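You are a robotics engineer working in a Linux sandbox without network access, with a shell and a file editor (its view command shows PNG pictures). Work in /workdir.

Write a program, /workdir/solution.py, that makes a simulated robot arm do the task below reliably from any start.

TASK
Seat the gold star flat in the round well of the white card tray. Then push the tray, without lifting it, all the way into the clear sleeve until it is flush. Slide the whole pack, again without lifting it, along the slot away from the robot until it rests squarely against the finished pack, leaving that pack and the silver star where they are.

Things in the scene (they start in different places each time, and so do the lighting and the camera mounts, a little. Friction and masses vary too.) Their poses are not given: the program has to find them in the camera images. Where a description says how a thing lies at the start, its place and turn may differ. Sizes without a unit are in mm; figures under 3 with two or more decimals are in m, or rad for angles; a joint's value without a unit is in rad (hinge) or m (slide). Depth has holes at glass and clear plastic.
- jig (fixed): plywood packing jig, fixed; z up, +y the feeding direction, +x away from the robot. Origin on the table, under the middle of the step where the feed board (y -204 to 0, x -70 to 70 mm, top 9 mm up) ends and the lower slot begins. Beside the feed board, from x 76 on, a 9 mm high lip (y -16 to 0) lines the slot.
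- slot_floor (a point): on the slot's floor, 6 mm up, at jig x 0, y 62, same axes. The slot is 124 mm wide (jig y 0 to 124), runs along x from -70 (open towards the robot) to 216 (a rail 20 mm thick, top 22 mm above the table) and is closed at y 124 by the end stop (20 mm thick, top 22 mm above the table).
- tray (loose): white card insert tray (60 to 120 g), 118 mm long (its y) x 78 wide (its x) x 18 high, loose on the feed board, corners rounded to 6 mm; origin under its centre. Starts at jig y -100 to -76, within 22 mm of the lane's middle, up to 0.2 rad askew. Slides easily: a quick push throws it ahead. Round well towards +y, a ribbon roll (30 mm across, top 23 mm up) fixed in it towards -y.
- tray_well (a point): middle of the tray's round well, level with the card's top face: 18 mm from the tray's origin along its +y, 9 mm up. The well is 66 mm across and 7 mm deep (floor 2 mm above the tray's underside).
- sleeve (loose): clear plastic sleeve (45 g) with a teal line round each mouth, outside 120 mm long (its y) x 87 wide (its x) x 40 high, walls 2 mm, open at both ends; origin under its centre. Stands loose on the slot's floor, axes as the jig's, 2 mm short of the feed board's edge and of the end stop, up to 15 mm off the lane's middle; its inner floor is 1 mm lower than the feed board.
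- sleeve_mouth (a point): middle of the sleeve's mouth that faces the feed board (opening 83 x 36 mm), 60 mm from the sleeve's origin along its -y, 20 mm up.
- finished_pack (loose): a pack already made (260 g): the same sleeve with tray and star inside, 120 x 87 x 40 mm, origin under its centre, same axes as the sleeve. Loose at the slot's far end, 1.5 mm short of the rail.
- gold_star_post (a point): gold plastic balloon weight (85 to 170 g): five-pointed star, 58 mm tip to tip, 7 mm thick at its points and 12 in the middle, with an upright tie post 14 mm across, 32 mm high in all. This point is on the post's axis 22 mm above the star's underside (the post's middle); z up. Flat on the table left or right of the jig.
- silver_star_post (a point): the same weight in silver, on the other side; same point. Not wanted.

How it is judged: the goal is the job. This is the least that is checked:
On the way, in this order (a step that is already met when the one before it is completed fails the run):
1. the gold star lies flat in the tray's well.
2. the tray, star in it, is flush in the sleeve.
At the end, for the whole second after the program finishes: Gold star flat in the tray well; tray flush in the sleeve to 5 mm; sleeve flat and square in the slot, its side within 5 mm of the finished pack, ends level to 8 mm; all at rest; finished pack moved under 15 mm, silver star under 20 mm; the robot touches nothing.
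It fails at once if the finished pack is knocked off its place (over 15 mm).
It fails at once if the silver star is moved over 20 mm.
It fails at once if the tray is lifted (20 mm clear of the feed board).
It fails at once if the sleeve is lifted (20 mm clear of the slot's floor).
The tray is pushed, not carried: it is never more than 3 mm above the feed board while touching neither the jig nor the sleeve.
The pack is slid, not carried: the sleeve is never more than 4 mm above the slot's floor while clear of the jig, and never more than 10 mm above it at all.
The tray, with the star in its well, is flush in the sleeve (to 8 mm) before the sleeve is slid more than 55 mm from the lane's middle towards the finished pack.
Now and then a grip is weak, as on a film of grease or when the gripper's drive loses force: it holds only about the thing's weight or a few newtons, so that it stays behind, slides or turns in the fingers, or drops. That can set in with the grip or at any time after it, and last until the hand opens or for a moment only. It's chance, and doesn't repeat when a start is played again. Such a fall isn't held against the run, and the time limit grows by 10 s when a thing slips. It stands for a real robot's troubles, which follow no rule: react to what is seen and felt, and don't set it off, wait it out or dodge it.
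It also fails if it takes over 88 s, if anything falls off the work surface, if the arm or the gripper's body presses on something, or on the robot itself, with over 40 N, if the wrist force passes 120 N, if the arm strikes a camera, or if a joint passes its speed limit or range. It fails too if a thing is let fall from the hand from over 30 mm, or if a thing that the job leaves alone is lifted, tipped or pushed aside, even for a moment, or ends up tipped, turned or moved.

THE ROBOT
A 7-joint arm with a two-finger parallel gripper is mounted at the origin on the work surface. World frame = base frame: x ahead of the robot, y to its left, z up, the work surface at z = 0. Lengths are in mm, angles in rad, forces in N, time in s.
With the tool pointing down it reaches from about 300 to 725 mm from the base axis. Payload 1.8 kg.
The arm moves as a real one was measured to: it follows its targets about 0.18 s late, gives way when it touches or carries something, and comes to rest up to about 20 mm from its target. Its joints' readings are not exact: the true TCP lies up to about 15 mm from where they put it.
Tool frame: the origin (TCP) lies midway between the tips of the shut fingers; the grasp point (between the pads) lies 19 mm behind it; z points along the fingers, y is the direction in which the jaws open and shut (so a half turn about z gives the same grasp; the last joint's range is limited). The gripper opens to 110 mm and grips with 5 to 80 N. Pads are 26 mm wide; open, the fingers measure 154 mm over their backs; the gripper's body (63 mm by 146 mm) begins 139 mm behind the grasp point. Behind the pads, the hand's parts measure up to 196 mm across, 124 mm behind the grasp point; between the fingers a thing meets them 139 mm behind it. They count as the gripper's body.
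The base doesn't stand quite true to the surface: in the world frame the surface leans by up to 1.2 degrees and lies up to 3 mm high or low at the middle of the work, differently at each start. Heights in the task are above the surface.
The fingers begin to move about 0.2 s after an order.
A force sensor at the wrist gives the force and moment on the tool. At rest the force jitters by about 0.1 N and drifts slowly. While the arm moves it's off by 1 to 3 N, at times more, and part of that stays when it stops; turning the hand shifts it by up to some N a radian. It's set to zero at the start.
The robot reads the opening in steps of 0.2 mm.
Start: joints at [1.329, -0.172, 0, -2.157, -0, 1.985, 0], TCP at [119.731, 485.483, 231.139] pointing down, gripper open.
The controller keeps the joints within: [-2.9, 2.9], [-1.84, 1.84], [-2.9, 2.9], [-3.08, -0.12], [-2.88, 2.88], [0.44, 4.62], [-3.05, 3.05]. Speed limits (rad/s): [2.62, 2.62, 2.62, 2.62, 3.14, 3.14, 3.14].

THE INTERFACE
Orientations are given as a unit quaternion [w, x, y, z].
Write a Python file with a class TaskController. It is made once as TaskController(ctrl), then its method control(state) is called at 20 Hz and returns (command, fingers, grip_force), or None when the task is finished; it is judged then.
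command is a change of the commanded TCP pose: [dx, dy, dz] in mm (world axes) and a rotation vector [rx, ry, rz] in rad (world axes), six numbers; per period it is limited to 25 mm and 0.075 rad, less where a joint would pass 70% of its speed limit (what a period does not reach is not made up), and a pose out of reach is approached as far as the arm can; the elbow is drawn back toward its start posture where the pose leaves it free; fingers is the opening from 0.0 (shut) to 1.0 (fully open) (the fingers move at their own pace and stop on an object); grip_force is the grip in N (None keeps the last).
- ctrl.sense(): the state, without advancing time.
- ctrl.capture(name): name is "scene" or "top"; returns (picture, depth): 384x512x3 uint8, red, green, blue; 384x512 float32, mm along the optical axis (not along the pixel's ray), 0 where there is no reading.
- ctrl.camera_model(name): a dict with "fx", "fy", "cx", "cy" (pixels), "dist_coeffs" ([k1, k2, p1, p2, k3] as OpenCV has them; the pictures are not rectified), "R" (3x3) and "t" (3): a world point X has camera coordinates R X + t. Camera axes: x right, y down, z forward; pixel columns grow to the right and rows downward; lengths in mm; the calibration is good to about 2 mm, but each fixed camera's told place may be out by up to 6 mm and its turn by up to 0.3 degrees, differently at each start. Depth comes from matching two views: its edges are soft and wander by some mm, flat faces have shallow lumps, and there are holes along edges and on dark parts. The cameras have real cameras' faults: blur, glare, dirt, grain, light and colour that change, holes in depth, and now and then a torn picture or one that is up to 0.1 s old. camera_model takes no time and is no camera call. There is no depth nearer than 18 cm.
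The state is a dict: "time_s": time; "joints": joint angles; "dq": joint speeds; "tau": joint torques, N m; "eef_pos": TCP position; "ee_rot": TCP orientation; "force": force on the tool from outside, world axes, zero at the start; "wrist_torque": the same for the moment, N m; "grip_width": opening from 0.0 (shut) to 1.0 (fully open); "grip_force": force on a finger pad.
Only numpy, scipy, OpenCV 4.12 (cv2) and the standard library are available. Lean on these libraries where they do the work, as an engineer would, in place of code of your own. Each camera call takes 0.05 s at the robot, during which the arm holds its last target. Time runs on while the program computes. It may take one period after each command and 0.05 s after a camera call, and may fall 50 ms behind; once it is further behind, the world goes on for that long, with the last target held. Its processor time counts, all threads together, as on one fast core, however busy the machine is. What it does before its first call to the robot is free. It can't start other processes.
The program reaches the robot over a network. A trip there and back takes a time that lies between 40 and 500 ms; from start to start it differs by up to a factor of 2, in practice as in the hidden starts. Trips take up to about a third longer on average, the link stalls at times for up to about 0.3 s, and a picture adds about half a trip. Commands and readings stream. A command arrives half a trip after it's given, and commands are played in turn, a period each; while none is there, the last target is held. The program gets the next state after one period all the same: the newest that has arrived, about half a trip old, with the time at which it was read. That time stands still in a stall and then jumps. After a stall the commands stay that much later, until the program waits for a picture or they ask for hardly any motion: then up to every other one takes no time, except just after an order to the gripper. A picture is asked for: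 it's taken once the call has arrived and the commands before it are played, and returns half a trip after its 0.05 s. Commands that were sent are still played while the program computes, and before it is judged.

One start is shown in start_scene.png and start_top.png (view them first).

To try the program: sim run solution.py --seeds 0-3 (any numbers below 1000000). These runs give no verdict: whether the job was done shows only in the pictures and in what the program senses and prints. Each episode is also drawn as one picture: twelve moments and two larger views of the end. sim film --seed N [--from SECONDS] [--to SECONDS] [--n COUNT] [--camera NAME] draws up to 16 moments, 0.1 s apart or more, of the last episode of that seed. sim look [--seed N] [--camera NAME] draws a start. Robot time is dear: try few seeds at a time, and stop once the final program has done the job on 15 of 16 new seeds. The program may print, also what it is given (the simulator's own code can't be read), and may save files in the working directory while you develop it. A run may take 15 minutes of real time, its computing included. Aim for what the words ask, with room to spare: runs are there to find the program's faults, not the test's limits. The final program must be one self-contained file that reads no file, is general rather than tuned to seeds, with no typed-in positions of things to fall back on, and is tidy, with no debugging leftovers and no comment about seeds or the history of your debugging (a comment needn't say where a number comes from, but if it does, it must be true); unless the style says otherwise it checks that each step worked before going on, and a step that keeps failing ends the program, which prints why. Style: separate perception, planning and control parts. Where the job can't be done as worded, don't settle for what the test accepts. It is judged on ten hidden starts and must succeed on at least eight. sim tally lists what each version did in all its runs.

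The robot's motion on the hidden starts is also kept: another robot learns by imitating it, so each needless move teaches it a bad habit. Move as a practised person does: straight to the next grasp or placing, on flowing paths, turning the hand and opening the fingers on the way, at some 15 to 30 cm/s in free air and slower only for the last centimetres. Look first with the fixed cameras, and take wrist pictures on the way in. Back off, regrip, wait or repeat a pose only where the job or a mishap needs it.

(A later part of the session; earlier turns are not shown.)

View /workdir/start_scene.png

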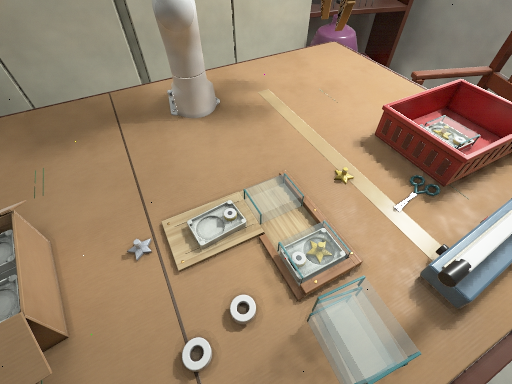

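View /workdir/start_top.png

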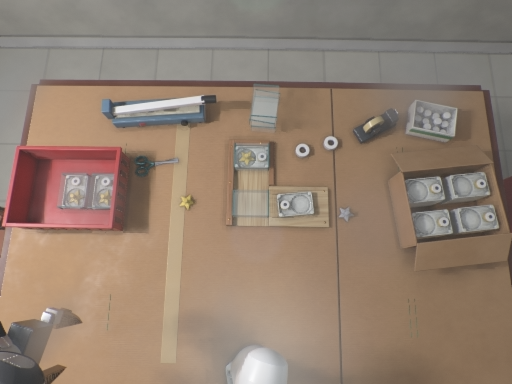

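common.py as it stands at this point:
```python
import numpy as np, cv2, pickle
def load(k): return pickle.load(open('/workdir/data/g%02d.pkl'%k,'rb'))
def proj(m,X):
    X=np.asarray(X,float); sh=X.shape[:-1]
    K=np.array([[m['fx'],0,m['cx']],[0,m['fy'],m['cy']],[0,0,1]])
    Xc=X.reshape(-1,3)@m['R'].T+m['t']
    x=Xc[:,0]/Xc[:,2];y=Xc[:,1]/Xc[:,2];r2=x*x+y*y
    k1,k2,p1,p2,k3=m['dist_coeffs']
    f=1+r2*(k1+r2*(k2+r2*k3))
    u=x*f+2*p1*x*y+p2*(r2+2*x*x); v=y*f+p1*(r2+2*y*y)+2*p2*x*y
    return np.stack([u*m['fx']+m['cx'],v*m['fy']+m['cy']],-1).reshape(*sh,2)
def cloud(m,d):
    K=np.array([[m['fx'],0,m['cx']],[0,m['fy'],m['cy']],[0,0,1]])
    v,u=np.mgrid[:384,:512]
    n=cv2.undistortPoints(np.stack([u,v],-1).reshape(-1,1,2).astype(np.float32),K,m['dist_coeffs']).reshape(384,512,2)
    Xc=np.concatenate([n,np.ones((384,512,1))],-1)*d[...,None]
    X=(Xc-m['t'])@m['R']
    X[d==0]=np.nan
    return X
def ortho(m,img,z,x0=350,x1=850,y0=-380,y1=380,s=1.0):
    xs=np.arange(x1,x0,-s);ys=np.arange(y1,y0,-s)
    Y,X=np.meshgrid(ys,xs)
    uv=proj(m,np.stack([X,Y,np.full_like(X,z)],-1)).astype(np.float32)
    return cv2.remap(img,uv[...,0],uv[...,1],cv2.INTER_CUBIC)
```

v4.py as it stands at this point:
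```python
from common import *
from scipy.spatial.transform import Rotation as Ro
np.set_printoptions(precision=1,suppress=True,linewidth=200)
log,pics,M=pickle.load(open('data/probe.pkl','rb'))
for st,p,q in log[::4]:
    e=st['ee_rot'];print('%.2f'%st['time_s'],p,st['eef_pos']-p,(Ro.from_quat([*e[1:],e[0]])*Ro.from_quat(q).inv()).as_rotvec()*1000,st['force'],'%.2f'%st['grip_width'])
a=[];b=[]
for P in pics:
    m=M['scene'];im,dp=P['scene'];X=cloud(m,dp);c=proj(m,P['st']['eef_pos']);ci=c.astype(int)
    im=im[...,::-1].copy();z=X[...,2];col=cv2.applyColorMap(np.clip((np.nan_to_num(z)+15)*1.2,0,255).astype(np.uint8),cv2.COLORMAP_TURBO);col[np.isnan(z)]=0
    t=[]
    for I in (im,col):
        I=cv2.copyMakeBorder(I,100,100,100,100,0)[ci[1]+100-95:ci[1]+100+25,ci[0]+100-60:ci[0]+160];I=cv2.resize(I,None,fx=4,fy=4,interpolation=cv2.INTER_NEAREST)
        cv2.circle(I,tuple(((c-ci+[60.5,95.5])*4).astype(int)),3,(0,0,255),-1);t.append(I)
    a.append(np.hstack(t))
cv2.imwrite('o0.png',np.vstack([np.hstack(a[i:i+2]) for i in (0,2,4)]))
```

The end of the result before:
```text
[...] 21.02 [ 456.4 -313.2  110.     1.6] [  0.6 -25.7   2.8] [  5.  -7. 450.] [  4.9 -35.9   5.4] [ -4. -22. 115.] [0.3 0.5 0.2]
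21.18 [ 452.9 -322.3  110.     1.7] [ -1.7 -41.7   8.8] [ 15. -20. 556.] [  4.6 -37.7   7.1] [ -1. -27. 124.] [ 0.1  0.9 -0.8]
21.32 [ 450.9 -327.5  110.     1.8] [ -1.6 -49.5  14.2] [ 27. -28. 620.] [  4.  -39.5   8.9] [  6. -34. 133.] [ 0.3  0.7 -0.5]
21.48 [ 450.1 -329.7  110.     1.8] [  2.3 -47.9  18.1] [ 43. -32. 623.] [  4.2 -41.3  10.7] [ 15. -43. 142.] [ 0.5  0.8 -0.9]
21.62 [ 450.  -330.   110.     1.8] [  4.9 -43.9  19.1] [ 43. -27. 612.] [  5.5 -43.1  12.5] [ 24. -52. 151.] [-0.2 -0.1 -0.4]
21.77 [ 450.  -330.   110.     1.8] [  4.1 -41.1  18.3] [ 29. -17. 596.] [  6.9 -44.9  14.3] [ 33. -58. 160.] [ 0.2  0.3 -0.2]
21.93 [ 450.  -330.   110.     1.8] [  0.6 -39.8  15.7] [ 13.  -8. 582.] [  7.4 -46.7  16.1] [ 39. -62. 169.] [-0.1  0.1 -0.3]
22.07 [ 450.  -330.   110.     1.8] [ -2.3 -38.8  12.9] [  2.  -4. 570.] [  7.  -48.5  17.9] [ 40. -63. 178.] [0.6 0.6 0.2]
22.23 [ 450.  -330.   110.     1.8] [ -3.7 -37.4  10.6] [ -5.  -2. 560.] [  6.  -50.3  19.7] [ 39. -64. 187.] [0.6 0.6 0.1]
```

```bash
cd /workdir; cat > kin.py <<'E'
import numpy as np
from scipy.spatial.transform import Rotation as Ro
DH=[(0,333,0),(0,0,-np.pi/2),(0,316,np.pi/2),(82.5,0,np.pi/2),(-82.5,384,-np.pi/2),(0,0,np.pi/2),(88,0,np.pi/2)]
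def fk(q,L=0):
    T=np.eye(4);ax=[];o=[]
    for (a,d,al),t in zip(DH,q):
        c,s,ca,sa=np.cos(t),np.sin(t),np.cos(al),np.sin(al)
        T=T@np.array([[c,-s,0,a],[s*ca,c*ca,-sa,-d*sa],[s*sa,c*sa,ca,d*ca],[0,0,0,1]])
        ax.append(T[:3,2]);o.append(T[:3,3])
    p=T[:3,3]+T[:3,2]*L
    return p,T[:3,:3],np.vstack([np.cross(ax,p-np.array(o)).T,np.array(ax).T])
def Q(st): q=st['ee_rot']; return Ro.from_quat([*q[1:],q[0]])
E
cat > v7.py <<'E'
from common import *;from kin import *
np.set_printoptions(precision=3,suppress=True,linewidth=200)
log,pics,M,first=pickle.load(open('data/probe2.pkl','rb'))
for st,r,e,b in log[::25]:
    p,R,J=fk(st['joints']);print(st['joints'],R.T@(st['eef_pos']-p),Ro.from_matrix(R.T@Q(st).as_matrix()).as_rotvec())
E
python3 v7.py; python3 -c "import matplotlib; print('mpl')"
```

```text
[ 1.329 -0.169 -0.    -2.157  0.     1.985  0.   ] [  0.   -0.  348.3] [ 0.  0. -0.]
[ 1.221 -0.178 -0.211 -2.279 -0.035  2.1   -0.799] [  0.   -0.  348.3] [ 0.  0. -0.]
[ 0.931  0.073 -0.368 -2.166  0.015  2.241 -2.069] [  0.    0.  348.3] [-0.  0.  0.]
[ 0.809  0.085 -0.237 -2.159  0.03   2.223 -2.028] [  0.    0.  348.3] [-0.  0. -0.]
[ 0.716  0.079 -0.168 -2.2    0.023  2.275 -2.018] [  0.    0.  348.3] [-0.  0. -0.]
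[ 0.224  0.034 -0.352 -2.215  0.011  2.276 -2.979] [  0.    0.  348.3] [-0.  0.  0.]
[-0.552  0.165  0.352 -2.054 -0.069  2.207 -3.034] [ -0.    0.  348.3] [-0.  0.  0.]
[-0.553  0.166  0.357 -2.054 -0.07   2.207 -3.034] [  0.    0.  348.3] [-0. -0.  0.]
[-0.558  0.196  0.357 -2.084 -0.084  2.264 -3.034] [ -0.    0.  348.3] [-0. -0.  0.]
[-0.464  0.164  0.261 -2.084 -0.079  2.257 -2.313] [  0.    0.  348.3] [-0.  0.  0.]
[-0.35   0.161  0.141 -2.083 -0.027  2.24  -1.911] [  0.    0.  348.3] [-0.  0.  0.]
[-0.285  0.161  0.076 -2.078 -0.016  2.24  -1.544] [  0.    0.  348.3] [-0.  0.  0.]
[-0.228  0.161  0.016 -2.078 -0.001  2.24  -0.849] [  0.   -0.  348.3] [0. 0. 0.]
[-0.153  0.158  0.039 -2.083 -0.002  2.24  -0.809] [  0.   -0.  348.3] [0. 0. 0.]
[-0.112  0.126  0.043 -2.123 -0.002  2.239 -0.729] [  0.   -0.  348.3] [ 0.  0. -0.]
[-0.226  0.078 -0.032 -2.19  -0.002  2.267 -1.767] [  0.    0.  348.3] [-0.  0.  0.]
[-1.417  0.136  0.913 -2.221 -0.19   2.273 -3.024] [ -0.    0.  348.3] [-0. -0.  0.]
Traceback (most recent call last):
  File "<string>", line 1, in <module>
    import matplotlib; print('mpl')
    ^^^^^^^^^^^^^^^^^
ModuleNotFoundError: No module named 'matplotlib'
```

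```bash
cd /workdir; cat > v8.py <<'E'
from common import *;from kin import *
np.set_printoptions(precision=3,suppress=True,linewidth=200)
log,pics,M,first=pickle.load(open('data/probe2.pkl','rb'))
def rot(yaw):
    y=np.array([np.cos(yaw),np.sin(yaw),0]);z=np.array([0,0,-1.]);return Ro.from_matrix(np.stack([np.cross(y,z),y,z],1))
A=[(st,r[:3]+b[:3],Ro.from_rotvec(b[3:])*rot(r[3])) for st,r,e,b in log if st['time_s']<5.9]
l1,_,_=pickle.load(open('data/probe.pkl','rb'))
B=[(st,p,Ro.from_quat(q)) for st,p,q in l1 if st['time_s']<8.5]
C=[(st,p,Ro.from_quat(q)) for st,p,q in l1 if 14<st['time_s']<18.3]
def plot(ys,t,w=620,h=230,rng=None):
    im=np.full((h,w,3),255,np.uint8);m=rng or max(np.abs(y).max() for y in ys)
    cv2.line(im,(0,h//2),(w,h//2),(200,200,200))
    for y,c in zip(ys,[(0,0,255),(255,0,0),(0,150,0)]):
        cv2.polylines(im,[np.c_[(t-t[0])/(t[-1]-t[0])*w,h/2-y/m*h/2].astype(np.int32)],0,c,1,cv2.LINE_AA)
    cv2.putText(im,'%.3f'%m,(2,14),0,.5,0);return im
cols=[]
for D in (A,B,C):
    E=[];t=np.array([s['time_s'] for s,_,_ in D]);dq=np.array([s['dq'] for s,_,_ in D])
    for st,p,R in D:
        q=st['joints'].copy()
        for i in range(3):
            pp,RR,J=fk(q,348.3);q+=np.linalg.pinv(J)@np.r_[p-pp,(R*Ro.from_matrix(RR).inv()).as_rotvec()]
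        E.append(q-st['joints'])
    E=np.array(E)
    cols.append(np.vstack([plot([E[:,j],dq[:,j]*.2,E[:,j]-dq[:,j]*.2],t,rng=.06) for j in range(7)]))
cv2.imwrite('o0.png',np.hstack(cols))
E
python3 v8.py
```

View /workdir/o0.png

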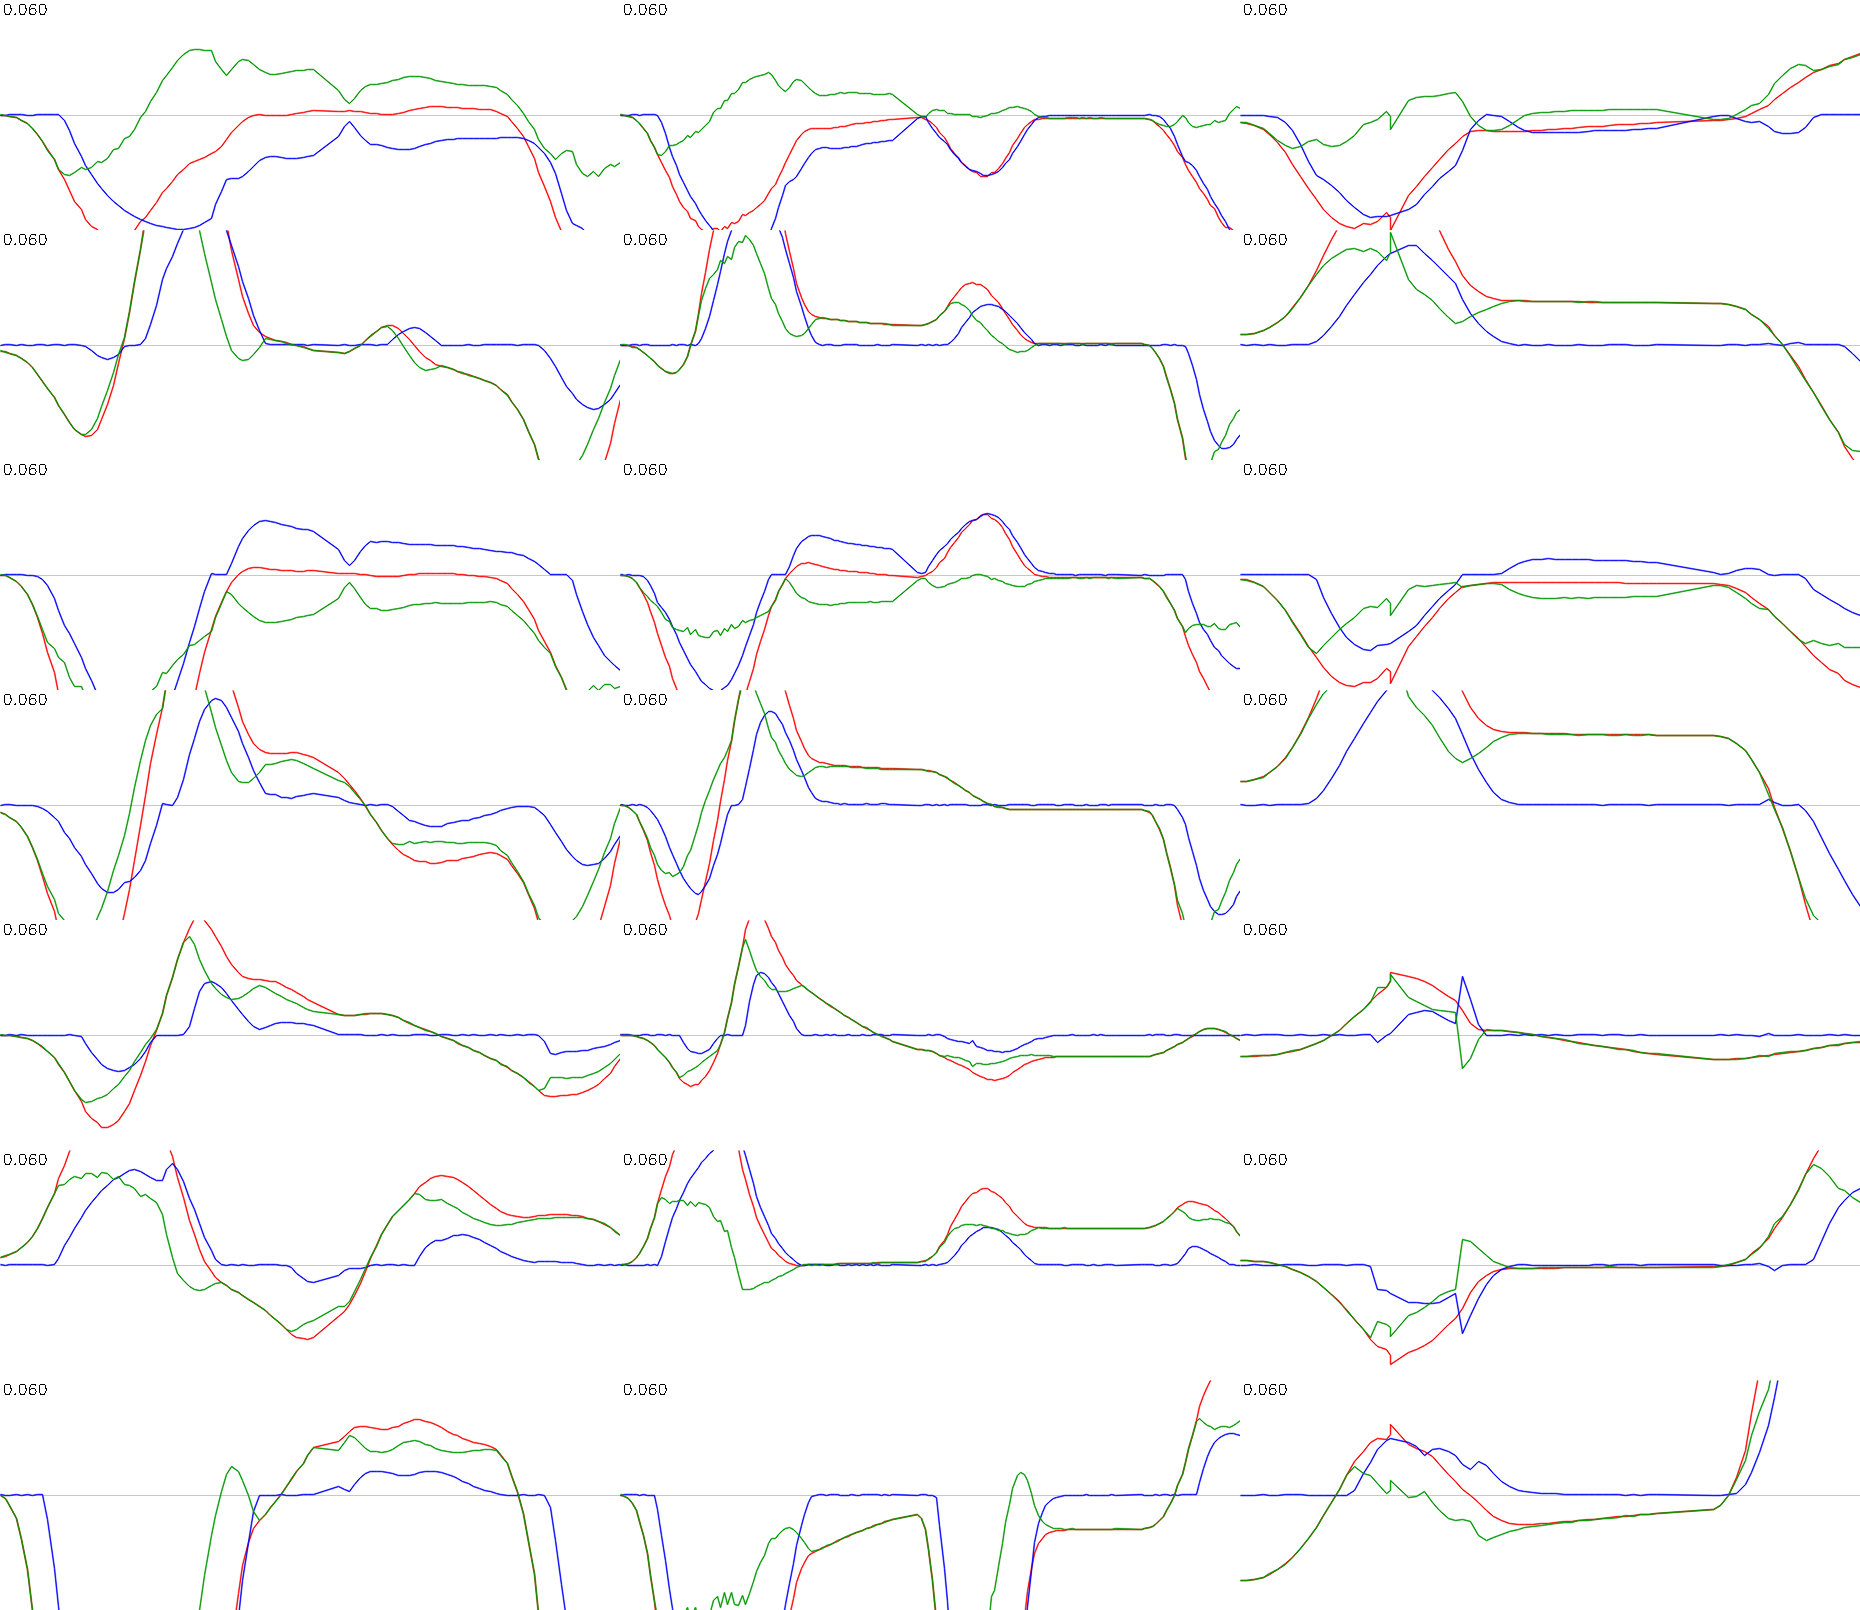

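```bash
cd /workdir; cat > v9.py <<'E'
from common import *;from kin import *
np.set_printoptions(precision=2,suppress=True,linewidth=220)
l1,_,_=pickle.load(open('data/probe.pkl','rb'))
Kq=np.diag([40,30,50,25,35,25,10.]);Kx=np.diag([750,750,750,15,15,15.])
for st,p,qq in l1[:170:4]:
    R=Ro.from_quat(qq);q=st['joints'].copy()
    for i in range(3):
        pp,RR,J=fk(q,348.3);q+=np.linalg.pinv(J)@np.r_[p-pp,(R*Ro.from_matrix(RR).inv()).as_rotvec()]
    e=q-st['joints'];J=fk(q,107)[2];J[:3]/=1000
    print('%.2f'%st['time_s'],st['dq'],st['tau'],(Kq+J.T@Kx@J)@e)
E
python3 v9.py
```

```text
0.00 [-0.  0.  0. -0.  0.  0. -0.] [  0.18 -28.09  -0.05  25.32   0.75   2.61   0.02] [ 0. -0.  0.  0.  0.  0. -0.]
0.17 [ 0.  0. -0.  0. -0. -0.  0.] [  0.14 -28.07  -0.07  25.28   0.78   2.59  -0.  ] [-0.71  0.21 -0.78 -0.39 -0.1  -0.04 -0.06]
0.38 [ 0.    0.   -0.01 -0.01  0.    0.   -0.  ] [ -0.58 -27.92  -0.76  24.9    0.58   2.74  -0.14] [-4.84  1.4  -5.3  -2.62 -0.71 -0.21 -0.43]
0.57 [-0.02 -0.   -0.09 -0.06  0.    0.02 -0.11] [ -1.8  -28.06  -1.45  24.56   0.29   3.1   -0.53] [-12.13   3.32 -13.34  -6.29  -1.89  -0.28  -1.29]
0.77 [-0.13 -0.   -0.16 -0.15 -0.    0.15 -0.35] [ -2.11 -28.3   -1.6   24.38  -0.09   3.02  -0.57] [-19.47   5.3  -21.32  -9.53  -3.05  -0.38  -2.02]
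0.97 [-0.21  0.   -0.23 -0.22 -0.04  0.23 -0.54] [ -1.88 -27.91  -1.19  24.35  -0.19   3.02  -0.54] [-25.01   7.69 -27.29 -10.94  -3.69  -0.25  -2.59]
1.17 [-0.28  0.04 -0.29 -0.21 -0.04  0.28 -0.69] [ -1.65 -26.58  -0.66  24.12  -0.18   3.04  -0.53] [-28.76  11.12 -31.35 -10.1   -3.55   0.28  -2.99]
1.37 [-0.32  0.19 -0.3  -0.1  -0.    0.31 -0.79] [ -1.37 -26.57  -0.14  23.92  -0.19   3.07  -0.51] [-30.12  14.05 -32.56  -7.53  -2.73   1.    -3.18]
1.57 [-0.34  0.32 -0.26 -0.   -0.    0.33 -0.79] [ -1.1  -28.07   0.06  24.23   0.65   3.04  -0.45] [-28.43  14.94 -30.    -4.1   -1.13   1.57  -3.12]
1.77 [-0.35  0.37 -0.16  0.1   0.09  0.25 -0.73] [ -0.77 -30.17   0.01  25.58   1.59   3.15  -0.49] [-23.53  13.13 -23.81   0.83   0.77   1.98  -2.78]
1.97 [-0.33  0.39 -0.04  0.23  0.16  0.13 -0.6 ] [ -0.62 -32.41  -0.58  24.78   1.44   3.19  -0.45] [-16.86  10.29 -15.96   3.08   1.22   1.84  -2.18]
2.17 [-0.24  0.31  0.    0.23  0.11  0.05 -0.39] [ -0.53 -34.98  -0.55  24.34   1.34   3.11  -0.53] [-9.7   6.19 -8.45  3.51  1.05  1.41 -1.46]
2.37 [-0.17  0.18  0.05  0.14  0.03  0.01 -0.18] [ -0.47 -36.71  -0.15  24.26   1.34   3.1   -0.51] [-3.01  1.94 -2.07  3.48  0.92  1.05 -0.86]
2.58 [-0.11  0.04  0.1   0.05 -0.    0.   -0.02] [ -0.77 -37.25  -0.64  24.22   1.22   3.12  -0.49] [ 0.01 -0.34  0.62  3.09  0.8   0.85 -0.56]
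2.77 [-0.09 -0.    0.1   0.01 -0.    0.    0.  ] [ -1.44 -37.15  -1.1   24.12   0.98   3.07  -0.46] [-0.4  -0.44  0.08  2.71  0.59  0.77 -0.48]
2.97 [-0.09 -0.    0.09  0.   -0.    0.    0.  ] [ -1.43 -37.41  -1.02  24.16   0.79   3.11  -0.39] [-0.75 -0.46 -0.38  2.59  0.38  0.75 -0.42]
3.17 [-0.08  0.    0.08  0.   -0.   -0.    0.  ] [ -1.31 -37.59  -0.74  24.19   0.61   3.11  -0.42] [-0.59 -0.59 -0.32  2.64  0.17  0.77 -0.4 ]
3.37 [-0.07 -0.    0.08  0.   -0.   -0.    0.  ] [ -1.34 -37.73  -0.69  24.14   0.42   3.14  -0.34] [-0.49 -0.68 -0.32  2.66 -0.02  0.78 -0.37]
3.57 [-0.07 -0.    0.07  0.    0.   -0.   -0.  ] [ -1.38 -37.85  -0.57  24.16   0.22   3.12  -0.28] [-0.49 -0.76 -0.4   2.67 -0.19  0.79 -0.34]
4.07 [-0.01 -0.    0.01 -0.   -0.   -0.   -0.  ] [ -1.31 -38.06  -0.41  24.17  -0.     3.18  -0.31] [-0.38 -0.88 -0.45  2.68 -0.5   0.8  -0.31]
4.27 [-0.04 -0.    0.04 -0.   -0.    0.   -0.  ] [ -1.36 -37.99  -0.36  24.16  -0.16   3.13  -0.41] [-0.06 -0.23  0.17  2.22 -0.91  0.79 -1.17]
4.47 [-0.08  0.    0.08 -0.   -0.01  0.01 -0.28] [ -1.42 -37.43  -0.33  23.74  -0.28   3.14  -0.62] [ 0.93  2.05  2.06  0.65 -2.21  0.75 -3.84]
4.67 [-0.12  0.04  0.12  0.   -0.02  0.05 -0.75] [ -1.36 -37.03  -0.07  23.01  -0.34   3.19  -0.66] [ 2.23  5.18  4.31 -1.64 -3.55  0.61 -6.56]
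4.88 [-0.15  0.09  0.15 -0.   -0.03  0.09 -1.05] [ -1.25 -37.8    0.2   22.72  -0.35   3.18  -0.64] [ 3.1   6.23  5.69 -2.72 -4.34  0.55 -7.83]
5.08 [-0.16  0.1   0.16 -0.   -0.04  0.1  -1.16] [ -1.26 -38.61   0.31  22.38  -0.37   3.21  -0.55] [ 2.98  5.34  5.54 -2.55 -4.28  0.6  -7.36]
5.27 [-0.13  0.09  0.13 -0.   -0.04  0.08 -0.94] [ -1.23 -39.4    0.46  22.22  -0.31   3.26  -0.48] [ 2.08  3.25  3.93 -1.5  -3.33  0.7  -5.3 ]
5.47 [-0.07  0.04  0.07  0.   -0.03  0.04 -0.51] [ -1.29 -39.8    0.6   22.1   -0.31   3.28  -0.43] [ 0.79  0.72  1.5  -0.06 -1.84  0.81 -2.42]
5.67 [-0.01  0.    0.02 -0.   -0.01  0.   -0.12] [ -1.32 -39.69   0.64  22.07  -0.27   3.23  -0.46] [-0.06 -0.42  0.02  0.61 -0.98  0.86 -0.88]
5.87 [-0.   -0.    0.    0.   -0.    0.   -0.02] [ -1.48 -39.65   0.62  21.95  -0.28   3.25  -0.49] [-0.43 -0.44 -0.46  0.61 -0.78  0.85 -0.58]
6.07 [-0.  0.  0.  0. -0. -0. -0.] [ -1.48 -39.62   0.68  21.98  -0.33   3.22  -0.46] [-0.52 -0.43 -0.56  0.6  -0.75  0.84 -0.54]
6.28 [-0. -0.  0. -0. -0.  0. -0.] [ -1.38 -39.62   0.72  22.01  -0.31   3.24  -0.54] [-0.49 -0.43 -0.53  0.6  -0.74  0.84 -0.53]
6.47 [-0. -0.  0. -0.  0.  0. -0.] [ -1.42 -39.62   0.69  21.94  -0.31   3.26  -0.54] [-0.49 -0.43 -0.53  0.6  -0.74  0.84 -0.53]
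6.67 [-0.  0.  0. -0. -0.  0. -0.] [ -1.41 -39.62   0.66  21.99  -0.29   3.26  -0.49] [-0.5  -0.43 -0.54  0.6  -0.74  0.84 -0.53]
7.17 [-0. -0.  0. -0. -0.  0. -0.] [ -1.41 -39.65   0.67  22.03  -0.31   3.19  -0.48] [-0.6  -0.44 -0.64  0.56 -0.73  0.84 -0.52]
7.37 [-0. -0. -0. -0.  0. -0. -0.] [ -1.63 -39.69   0.46  21.9   -0.25   3.18  -0.48] [-2.94 -0.78 -3.03 -0.21 -0.53  0.72 -0.27]
7.57 [-0.06  0.    0.   -0.    0.    0.    0.  ] [ -2.29 -40.19  -0.68  21.09  -0.03   3.19  -0.22] [-9.11 -1.77 -9.39 -2.64  0.03  0.34  0.44]
7.77 [-0.12 -0.02 -0.04 -0.08 -0.    0.04  0.  ] [ -2.95 -41.99  -2.17  20.8    0.38   3.21   0.26] [-17.04  -4.28 -17.73  -5.59   0.89  -0.14   1.57]
7.97 [-0.18 -0.17 -0.14 -0.22 -0.    0.04  0.07] [ -2.98 -41.83  -2.3   20.89   0.85   3.17   0.6 ] [-23.73  -6.74 -24.88  -7.18   1.88  -0.46   2.78]
8.17 [-0.25 -0.26 -0.2  -0.28 -0.    0.02  0.15] [ -2.67 -39.54  -2.36  20.76   1.01   3.15   0.59] [-28.51  -7.   -29.88  -7.29   2.42  -0.56   3.48]
8.38 [-0.31 -0.26 -0.24 -0.26 -0.    0.    0.16] [ -2.4  -37.1   -2.26  20.82   0.96   3.17   0.62] [-30.19  -6.3  -31.54  -5.09   2.4   -0.28   3.71]
8.57 [-0.36 -0.2  -0.24 -0.17 -0.   -0.    0.15] [ -1.95 -35.25  -1.82  20.99   0.82   2.99   0.59] [-31.03  -5.72 -32.28  -1.84   2.2    0.09   3.79]
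8.77 [-0.14 -0.27 -0.05 -0.07  0.15 -0.1   0.34] [-13.19 -28.76 -13.21  18.7   -2.     2.45   0.55] [-39.63  -0.52 -41.04  -2.08  -0.31  -0.41   3.44]
8.97 [-0.3  -0.24 -0.12  0.03  0.29 -0.19  0.14] [-14.46 -22.78 -14.05  16.87  -3.6    2.36   0.21] [-44.08   7.05 -45.14  -4.65  -1.83  -0.81   2.68]
```

```bash
cd /workdir; which gcc cc g++ clang; cat > armsim.py <<'E'
"""Offline stand-in for the arm, used only to tune the outer loop."""
import numpy as np
from kin import *
MASS=[4.97,.65,3.23,3.59,1.23,1.67,2.0]
COM=np.array([(.004,.002,-.048),(-.003,-.029,.003),(.028,.039,-.067),(-.053,.104,.027),(-.012,.041,-.038),(.06,-.014,-.01),(.004,-.002,.13)])
INE=[(.03,.03,.009),(.008,.028,.026),(.037,.036,.011),(.026,.02,.028),(.036,.029,.009),(.002,.004,.005),(.022,.02,.007)]
Q0=np.array([1.329,-.172,0,-2.157,0,1.985,0])
def mass(q):
    T=np.eye(4);ax=[];o=[];M=np.zeros((7,7))
    for i,((a,d,al),t) in enumerate(zip(DH,q)):
        c,s,ca,sa=np.cos(t),np.sin(t),np.cos(al),np.sin(al)
        T=T@np.array([[c,-s,0,a/1e3],[s*ca,c*ca,-sa,-d*sa/1e3],[s*sa,c*sa,ca,d*ca/1e3],[0,0,0,1]])
        ax.append(T[:3,2]);o.append(T[:3,3]);p=T[:3,3]+T[:3,:3]@COM[i]
        Jv=np.cross(ax,p-np.array(o)).T;Jw=T[:3,:3].T@np.array(ax).T
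        M[:i+1,:i+1]+=MASS[i]*Jv.T@Jv+Jw.T@np.diag(INE[i])@Jw
    return M
Kq=np.diag([40,30,50,25,35,25,10.]);Kx=np.diag([750,750,750,15,15,15.]);Dq=np.diag([4,6,5,5,3,2,1.]);Dx=np.diag([37,37,37,2,2,2.])
def ik(q,p,R,kn):
    J=fk(q,348.3)[2];q=q+kn*(np.eye(7)-np.linalg.pinv(J)@J)@(Q0-q)
    for i in range(2):
        pp,RR,J=fk(q,348.3);q=q+np.linalg.pinv(J)@np.r_[p-pp,Ro.from_matrix(R@RR.T).as_rotvec()]
    return q
class Arm:
    def __init__(s,q,P): s.q=q.copy();s.dq=np.zeros(7);s.P=P;s.f=np.zeros(7);s.n=0
    def step(s,qd,dt=.01,ext=None):
        P=s.P
        if s.n%5==0:
            J=fk(s.q,107)[2];J[:3]/=1e3;s.K=Kq+J.T@Kx@J;s.D=(Dq+J.T@Dx@J)*P['ds']+np.diag(P['B'])
            s.M=mass(s.q)+np.diag(P['arm']);s.Ai=np.linalg.inv(s.M+dt*s.D);s.Jt=fk(s.q,348.3)[2][:3]/1e3
        s.n+=1
        tau=s.K@(qd-s.q)+P['b']+(0 if ext is None else s.Jt.T@ext)
        v=s.Ai@(s.M@s.dq+dt*(tau+s.f))
        for it in range(3):
            for j in range(7):
                f=min(max(s.f[j]-v[j]/(s.Ai[j,j]*dt),-P['F'][j]),P['F'][j]);v=v+s.Ai[:,j]*(dt*(f-s.f[j]));s.f[j]=f
        s.dq=v;s.q=s.q+dt*v
E
cat > fit.py <<'E'
from common import *;from armsim import *
from scipy.optimize import least_squares
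np.set_printoptions(precision=3,suppress=True,linewidth=220)
def rot(yaw):
    y=np.array([np.cos(yaw),np.sin(yaw),0]);z=np.array([0,0,-1.]);return Ro.from_matrix(np.stack([np.cross(y,z),y,z],1))
log=pickle.load(open('data/probe2.pkl','rb'))[0]
A=[(st,r[:3]+b[:3],Ro.from_rotvec(b[3:])*rot(r[3])) for st,r,e,b in log if st['time_s']<5.8]
l1=pickle.load(open('data/probe.pkl','rb'))[0]
B=[(l1[i][0],l1[i+1][1],Ro.from_quat(l1[i+1][2])) for i in range(len(l1)-1) if l1[i][0]['time_s']<8.5]
import sys,functools
D=dict(A=A,B=B)[sys.argv[1]]
t=np.array([s['time_s'] for s,_,_ in D]);qm=np.array([s['joints'] for s,_,_ in D])
@functools.lru_cache(None)
def qds(kn):
    q=qm[0];o=[]
    for _,p,R in D: q=ik(q,p,R.as_matrix(),kn);o.append(q)
    return np.array(o)
def run(x):
    P=dict(F=np.abs(x[:7]),b=x[7:14],B=np.full(7,x[14]),arm=np.r_[[x[15]]*4,[x[16]]*3],ds=x[17]);a=Arm(qm[0],P);qd=qds(x[19])
    ts=np.arange(t[0],t[-1]+.01,.01);Qd=np.array([np.interp(ts-x[18],t,qd[:,j]) for j in range(7)]).T;o=[]
    for d in Qd: o.append(a.q);a.step(d)
    o=np.array(o);return np.array([np.interp(t,ts,o[:,j]) for j in range(7)]).T
x0=np.r_[1,1,.8,1.5,.6,.5,.45,np.zeros(7),.1,.3,.1,1,.1,.05]
r=least_squares(lambda x:np.r_[(run(x)-qm).ravel()*1e3,(x-x0)*2],x0,diff_step=None,jac=lambda x,f=(lambda x:np.r_[(run(x)-qm).ravel()*1e3,(x-x0)*2]):(lambda f0:np.array([(f(x+np.eye(20)[i]*h)-f0)/h for i,h in enumerate([.02]*18+[.003,.001])]).T)(f(x)),max_nfev=12)
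print(r.x,np.sqrt(((run(r.x)-qm)**2).mean(0))*1e3)
E
export OMP_NUM_THREADS=1; time (python3 fit.py A & python3 fit.py B; wait)
```

```text
[ 0.184  1.17   0.589  1.461  0.825  0.457  0.4   -2.258  0.045  2.322  0.027  0.023  0.051 -0.008 -0.235  0.219  0.014  1.173  0.214  0.07 ] [56.24   5.461 57.327  3.78   3.514  7.479  5.628]
[ 0.542  1.024  0.594  1.511  0.552  0.488  0.506 -0.458 -0.016  0.46  -0.006 -0.107  0.013  0.117  0.094  0.325 -0.018  1.013  0.196  0.129] [61.718  5.216 65.797  4.817 13.014  4.011  8.933]
which: no gcc in (/usr/local/sbin:/usr/local/bin:/usr/sbin:/usr/bin:/sbin:/bin)
which: no cc in (/usr/local/sbin:/usr/local/bin:/usr/sbin:/usr/bin:/sbin:/bin)
which: no g++ in (/usr/local/sbin:/usr/local/bin:/usr/sbin:/usr/bin:/sbin:/bin)
which: no clang in (/usr/local/sbin:/usr/local/bin:/usr/sbin:/usr/bin:/sbin:/bin)
scipy/optimize/_lsq/trf.py:527: RuntimeWarning: overflow encountered in dot
  cost_new = 0.5 * np.dot(f_new, f_new)
/workdir/armsim.py:35: RuntimeWarning: overflow encountered in scalar divide
  f=min(max(s.f[j]-v[j]/(s.Ai[j,j]*dt),-P['F'][j]),P['F'][j]);v=v+s.Ai[:,j]*(dt*(f-s.f[j]));s.f[j]=f
/workdir/armsim.py:32: RuntimeWarning: overflow encountered in matmul
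  v=s.Ai@(s.M@s.dq+dt*(tau+s.f))
/workdir/armsim.py:31: RuntimeWarning: invalid value encountered in matmul
  tau=s.K@(qd-s.q)+P['b']+(0 if ext is None else s.Jt.T@ext)
/workdir/armsim.py:32: RuntimeWarning: invalid value encountered in matmul
  v=s.Ai@(s.M@s.dq+dt*(tau+s.f))
/workdir/armsim.py:32: RuntimeWarning: invalid value encountered in add
  v=s.Ai@(s.M@s.dq+dt*(tau+s.f))
/workdir/fit.py:24: RuntimeWarning: overflow encountered in multiply
  r=least_squares(lambda x:np.r_[(run(x)-qm).ravel()*1e3,(x-x0)*2],x0,diff_step=None,jac=lambda x,f=(lambda x:np.r_[(run(x)-qm).ravel()*1e3,(x-x0)*2]):(lambda f0:np.array([(f(x+np.eye(20)[i]*h)-f0)/h for i,h in enumerate([.02]*18+[.003,.001])]).T)(f(x)),max_nfev=12)

real	0m25.130s
user	0m45.792s
sys	0m0.125s
```

```bash
cd /workdir; cat > fit2.py <<'E'
import sys;sys.argv=['','A']
exec(open('fit.py').read().split('import sys')[0])
def ik2(q,p,R,kn,W,lim):
    J=fk(q,348.3)[2];d=kn*(np.eye(7)-np.linalg.pinv(J)@J)@(W*(Q0-q));d*=min(1,lim/(np.abs(d).max()+1e-9));q=q+d
    for i in range(2):
        pp,RR,J=fk(q,348.3);q=q+np.linalg.pinv(J)@np.r_[p-pp,Ro.from_matrix(R@RR.T).as_rotvec()]
    return q
for D in (A,B):
  t=np.array([s['time_s'] for s,_,_ in D]);qm=np.array([s['joints'] for s,_,_ in D]);print(qm[::10,2])
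  for W in ([1]*7,[1,1,1,1,1,1,0],[0,0,1,0,0,0,0]):
    for kn in (.005,.01,.02,.05,.15):
      for lim in (.005,1):
        q=qm[0];o=[]
        for _,p,R in D: q=ik2(q,p,R.as_matrix(),kn,np.array(W),lim);o.append(q[2])
        o=np.interp(t-.27,t,o);print(W,kn,lim,np.abs(o-qm[:,2]).mean().round(3))
E
python3 fit2.py
```

```text
[-0.    -0.004 -0.11  -0.32  -0.408 -0.368 -0.291 -0.256 -0.217 -0.183 -0.168]
[1, 1, 1, 1, 1, 1, 1] 0.005 0.005 0.164
[1, 1, 1, 1, 1, 1, 1] 0.005 1 0.164
[1, 1, 1, 1, 1, 1, 1] 0.01 0.005 0.143
[1, 1, 1, 1, 1, 1, 1] 0.01 1 0.143
[1, 1, 1, 1, 1, 1, 1] 0.02 0.005 0.114
[1, 1, 1, 1, 1, 1, 1] 0.02 1 0.114
[1, 1, 1, 1, 1, 1, 1] 0.05 0.005 0.086
[1, 1, 1, 1, 1, 1, 1] 0.05 1 0.076
[1, 1, 1, 1, 1, 1, 1] 0.15 0.005 0.075
[1, 1, 1, 1, 1, 1, 1] 0.15 1 0.062
[1, 1, 1, 1, 1, 1, 0] 0.005 0.005 0.167
[1, 1, 1, 1, 1, 1, 0] 0.005 1 0.167
[1, 1, 1, 1, 1, 1, 0] 0.01 0.005 0.15
[1, 1, 1, 1, 1, 1, 0] 0.01 1 0.15
[1, 1, 1, 1, 1, 1, 0] 0.02 0.005 0.126
[1, 1, 1, 1, 1, 1, 0] 0.02 1 0.126
[1, 1, 1, 1, 1, 1, 0] 0.05 0.005 0.096
[1, 1, 1, 1, 1, 1, 0] 0.05 1 0.096
[1, 1, 1, 1, 1, 1, 0] 0.15 0.005 0.082
[1, 1, 1, 1, 1, 1, 0] 0.15 1 0.084
[0, 0, 1, 0, 0, 0, 0] 0.005 0.005 0.15
[0, 0, 1, 0, 0, 0, 0] 0.005 1 0.15
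[0, 0, 1, 0, 0, 0, 0] 0.01 0.005 0.115
[0, 0, 1, 0, 0, 0, 0] 0.01 1 0.115
[0, 0, 1, 0, 0, 0, 0] 0.02 0.005 0.058
[0, 0, 1, 0, 0, 0, 0] 0.02 1 0.058
[0, 0, 1, 0, 0, 0, 0] 0.05 0.005 0.007
[0, 0, 1, 0, 0, 0, 0] 0.05 1 0.051
[0, 0, 1, 0, 0, 0, 0] 0.15 0.005 0.021
[0, 0, 1, 0, 0, 0, 0] 0.15 1 0.154
[-0.    -0.003 -0.073 -0.216 -0.307 -0.299 -0.251 -0.211 -0.174 -0.128 -0.053 -0.022 -0.021 -0.02  -0.02  -0.058]
[1, 1, 1, 1, 1, 1, 1] 0.005 0.005 0.139
[1, 1, 1, 1, 1, 1, 1] 0.005 1 0.139
[1, 1, 1, 1, 1, 1, 1] 0.01 0.005 0.118
[1, 1, 1, 1, 1, 1, 1] 0.01 1 0.118
[1, 1, 1, 1, 1, 1, 1] 0.02 0.005 0.092
[1, 1, 1, 1, 1, 1, 1] 0.02 1 0.092
[1, 1, 1, 1, 1, 1, 1] 0.05 0.005 0.065
[1, 1, 1, 1, 1, 1, 1] 0.05 1 0.065
[1, 1, 1, 1, 1, 1, 1] 0.15 0.005 0.054
[1, 1, 1, 1, 1, 1, 1] 0.15 1 0.053
[1, 1, 1, 1, 1, 1, 0] 0.005 0.005 0.167
[1, 1, 1, 1, 1, 1, 0] 0.005 1 0.167
[1, 1, 1, 1, 1, 1, 0] 0.01 0.005 0.165
[1, 1, 1, 1, 1, 1, 0] 0.01 1 0.165
[1, 1, 1, 1, 1, 1, 0] 0.02 0.005 0.165
[1, 1, 1, 1, 1, 1, 0] 0.02 1 0.165
[1, 1, 1, 1, 1, 1, 0] 0.05 0.005 0.168
[1, 1, 1, 1, 1, 1, 0] 0.05 1 0.168
[1, 1, 1, 1, 1, 1, 0] 0.15 0.005 0.172
[1, 1, 1, 1, 1, 1, 0] 0.15 1 0.172
[0, 0, 1, 0, 0, 0, 0] 0.005 0.005 0.13
[0, 0, 1, 0, 0, 0, 0] 0.005 1 0.13
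[0, 0, 1, 0, 0, 0, 0] 0.01 0.005 0.096
[0, 0, 1, 0, 0, 0, 0] 0.01 1 0.096
[0, 0, 1, 0, 0, 0, 0] 0.02 0.005 0.045
[0, 0, 1, 0, 0, 0, 0] 0.02 1 0.045
[0, 0, 1, 0, 0, 0, 0] 0.05 0.005 0.023
[0, 0, 1, 0, 0, 0, 0] 0.05 1 0.034
[0, 0, 1, 0, 0, 0, 0] 0.15 0.005 0.044
[0, 0, 1, 0, 0, 0, 0] 0.15 1 0.088
```

```bash
cd /workdir; python3 - <<'E'
s=open('armsim.py').read()
s=s.replace("def ik(q,p,R,kn):\n    J=fk(q,348.3)[2];q=q+kn*(np.eye(7)-np.linalg.pinv(J)@J)@(Q0-q)","def ik(q,p,R,kn,lim=.005):\n    J=fk(q,348.3)[2];d=kn*(np.eye(7)-np.linalg.pinv(J)@J)[:,2]*(-q[2]);q=q+d*min(1,lim/(np.abs(d).max()+1e-9))")
open('armsim.py','w').write(s)
s=open('fit.py').read()
s=s.replace("def qds(kn):","def qds(kn,lim):").replace("as_matrix(),kn)","as_matrix(),kn,lim)").replace("qds(x[19])","qds(x[19],x[20]/10)")
s=s.replace("for d in Qd: o.append(a.q);a.step(d)","f=Qd[0].copy()\n    for d in Qd: o.append(a.q);f+=(d-f)*(1-np.exp(-.01/abs(x[21])));a.step(f)").replace("[x[15]]*4,[x[16]]*3","[abs(x[15])]*4,[abs(x[16])]*3")
s=s.replace("1,.1,.05]","1,.12,.05,.055,.06]").replace("eye(20)","eye(22)").replace("[.003,.001]","[.003,.001,.001,.003]").replace("max_nfev=12","max_nfev=20")
open('fit.py','w').write(s)
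E
export OMP_NUM_THREADS=1; time (python3 fit.py A & python3 fit.py B; wait)
```

```text
[ 1.217  2.217  0.625  1.252  0.8    2.612  0.389  0.217  1.941  0.382 -0.977  0.153  1.945  0.053 -0.458 -0.001  0.018  0.705  0.155  0.039  0.052  0.099] [1.747 2.419 1.412 2.563 1.368 2.657 3.499]
[ 1.113  1.789  0.743  1.034  0.654  0.526  0.528  0.113  1.897 -0.05  -1.033  0.004 -0.185 -0.056 -1.046  0.     0.033  1.048  0.167  0.037  0.21   0.093] [1.989 1.514 1.319 2.447 2.662 5.085 1.894]

real	0m36.800s
user	1m4.073s
sys	0m0.140s
```

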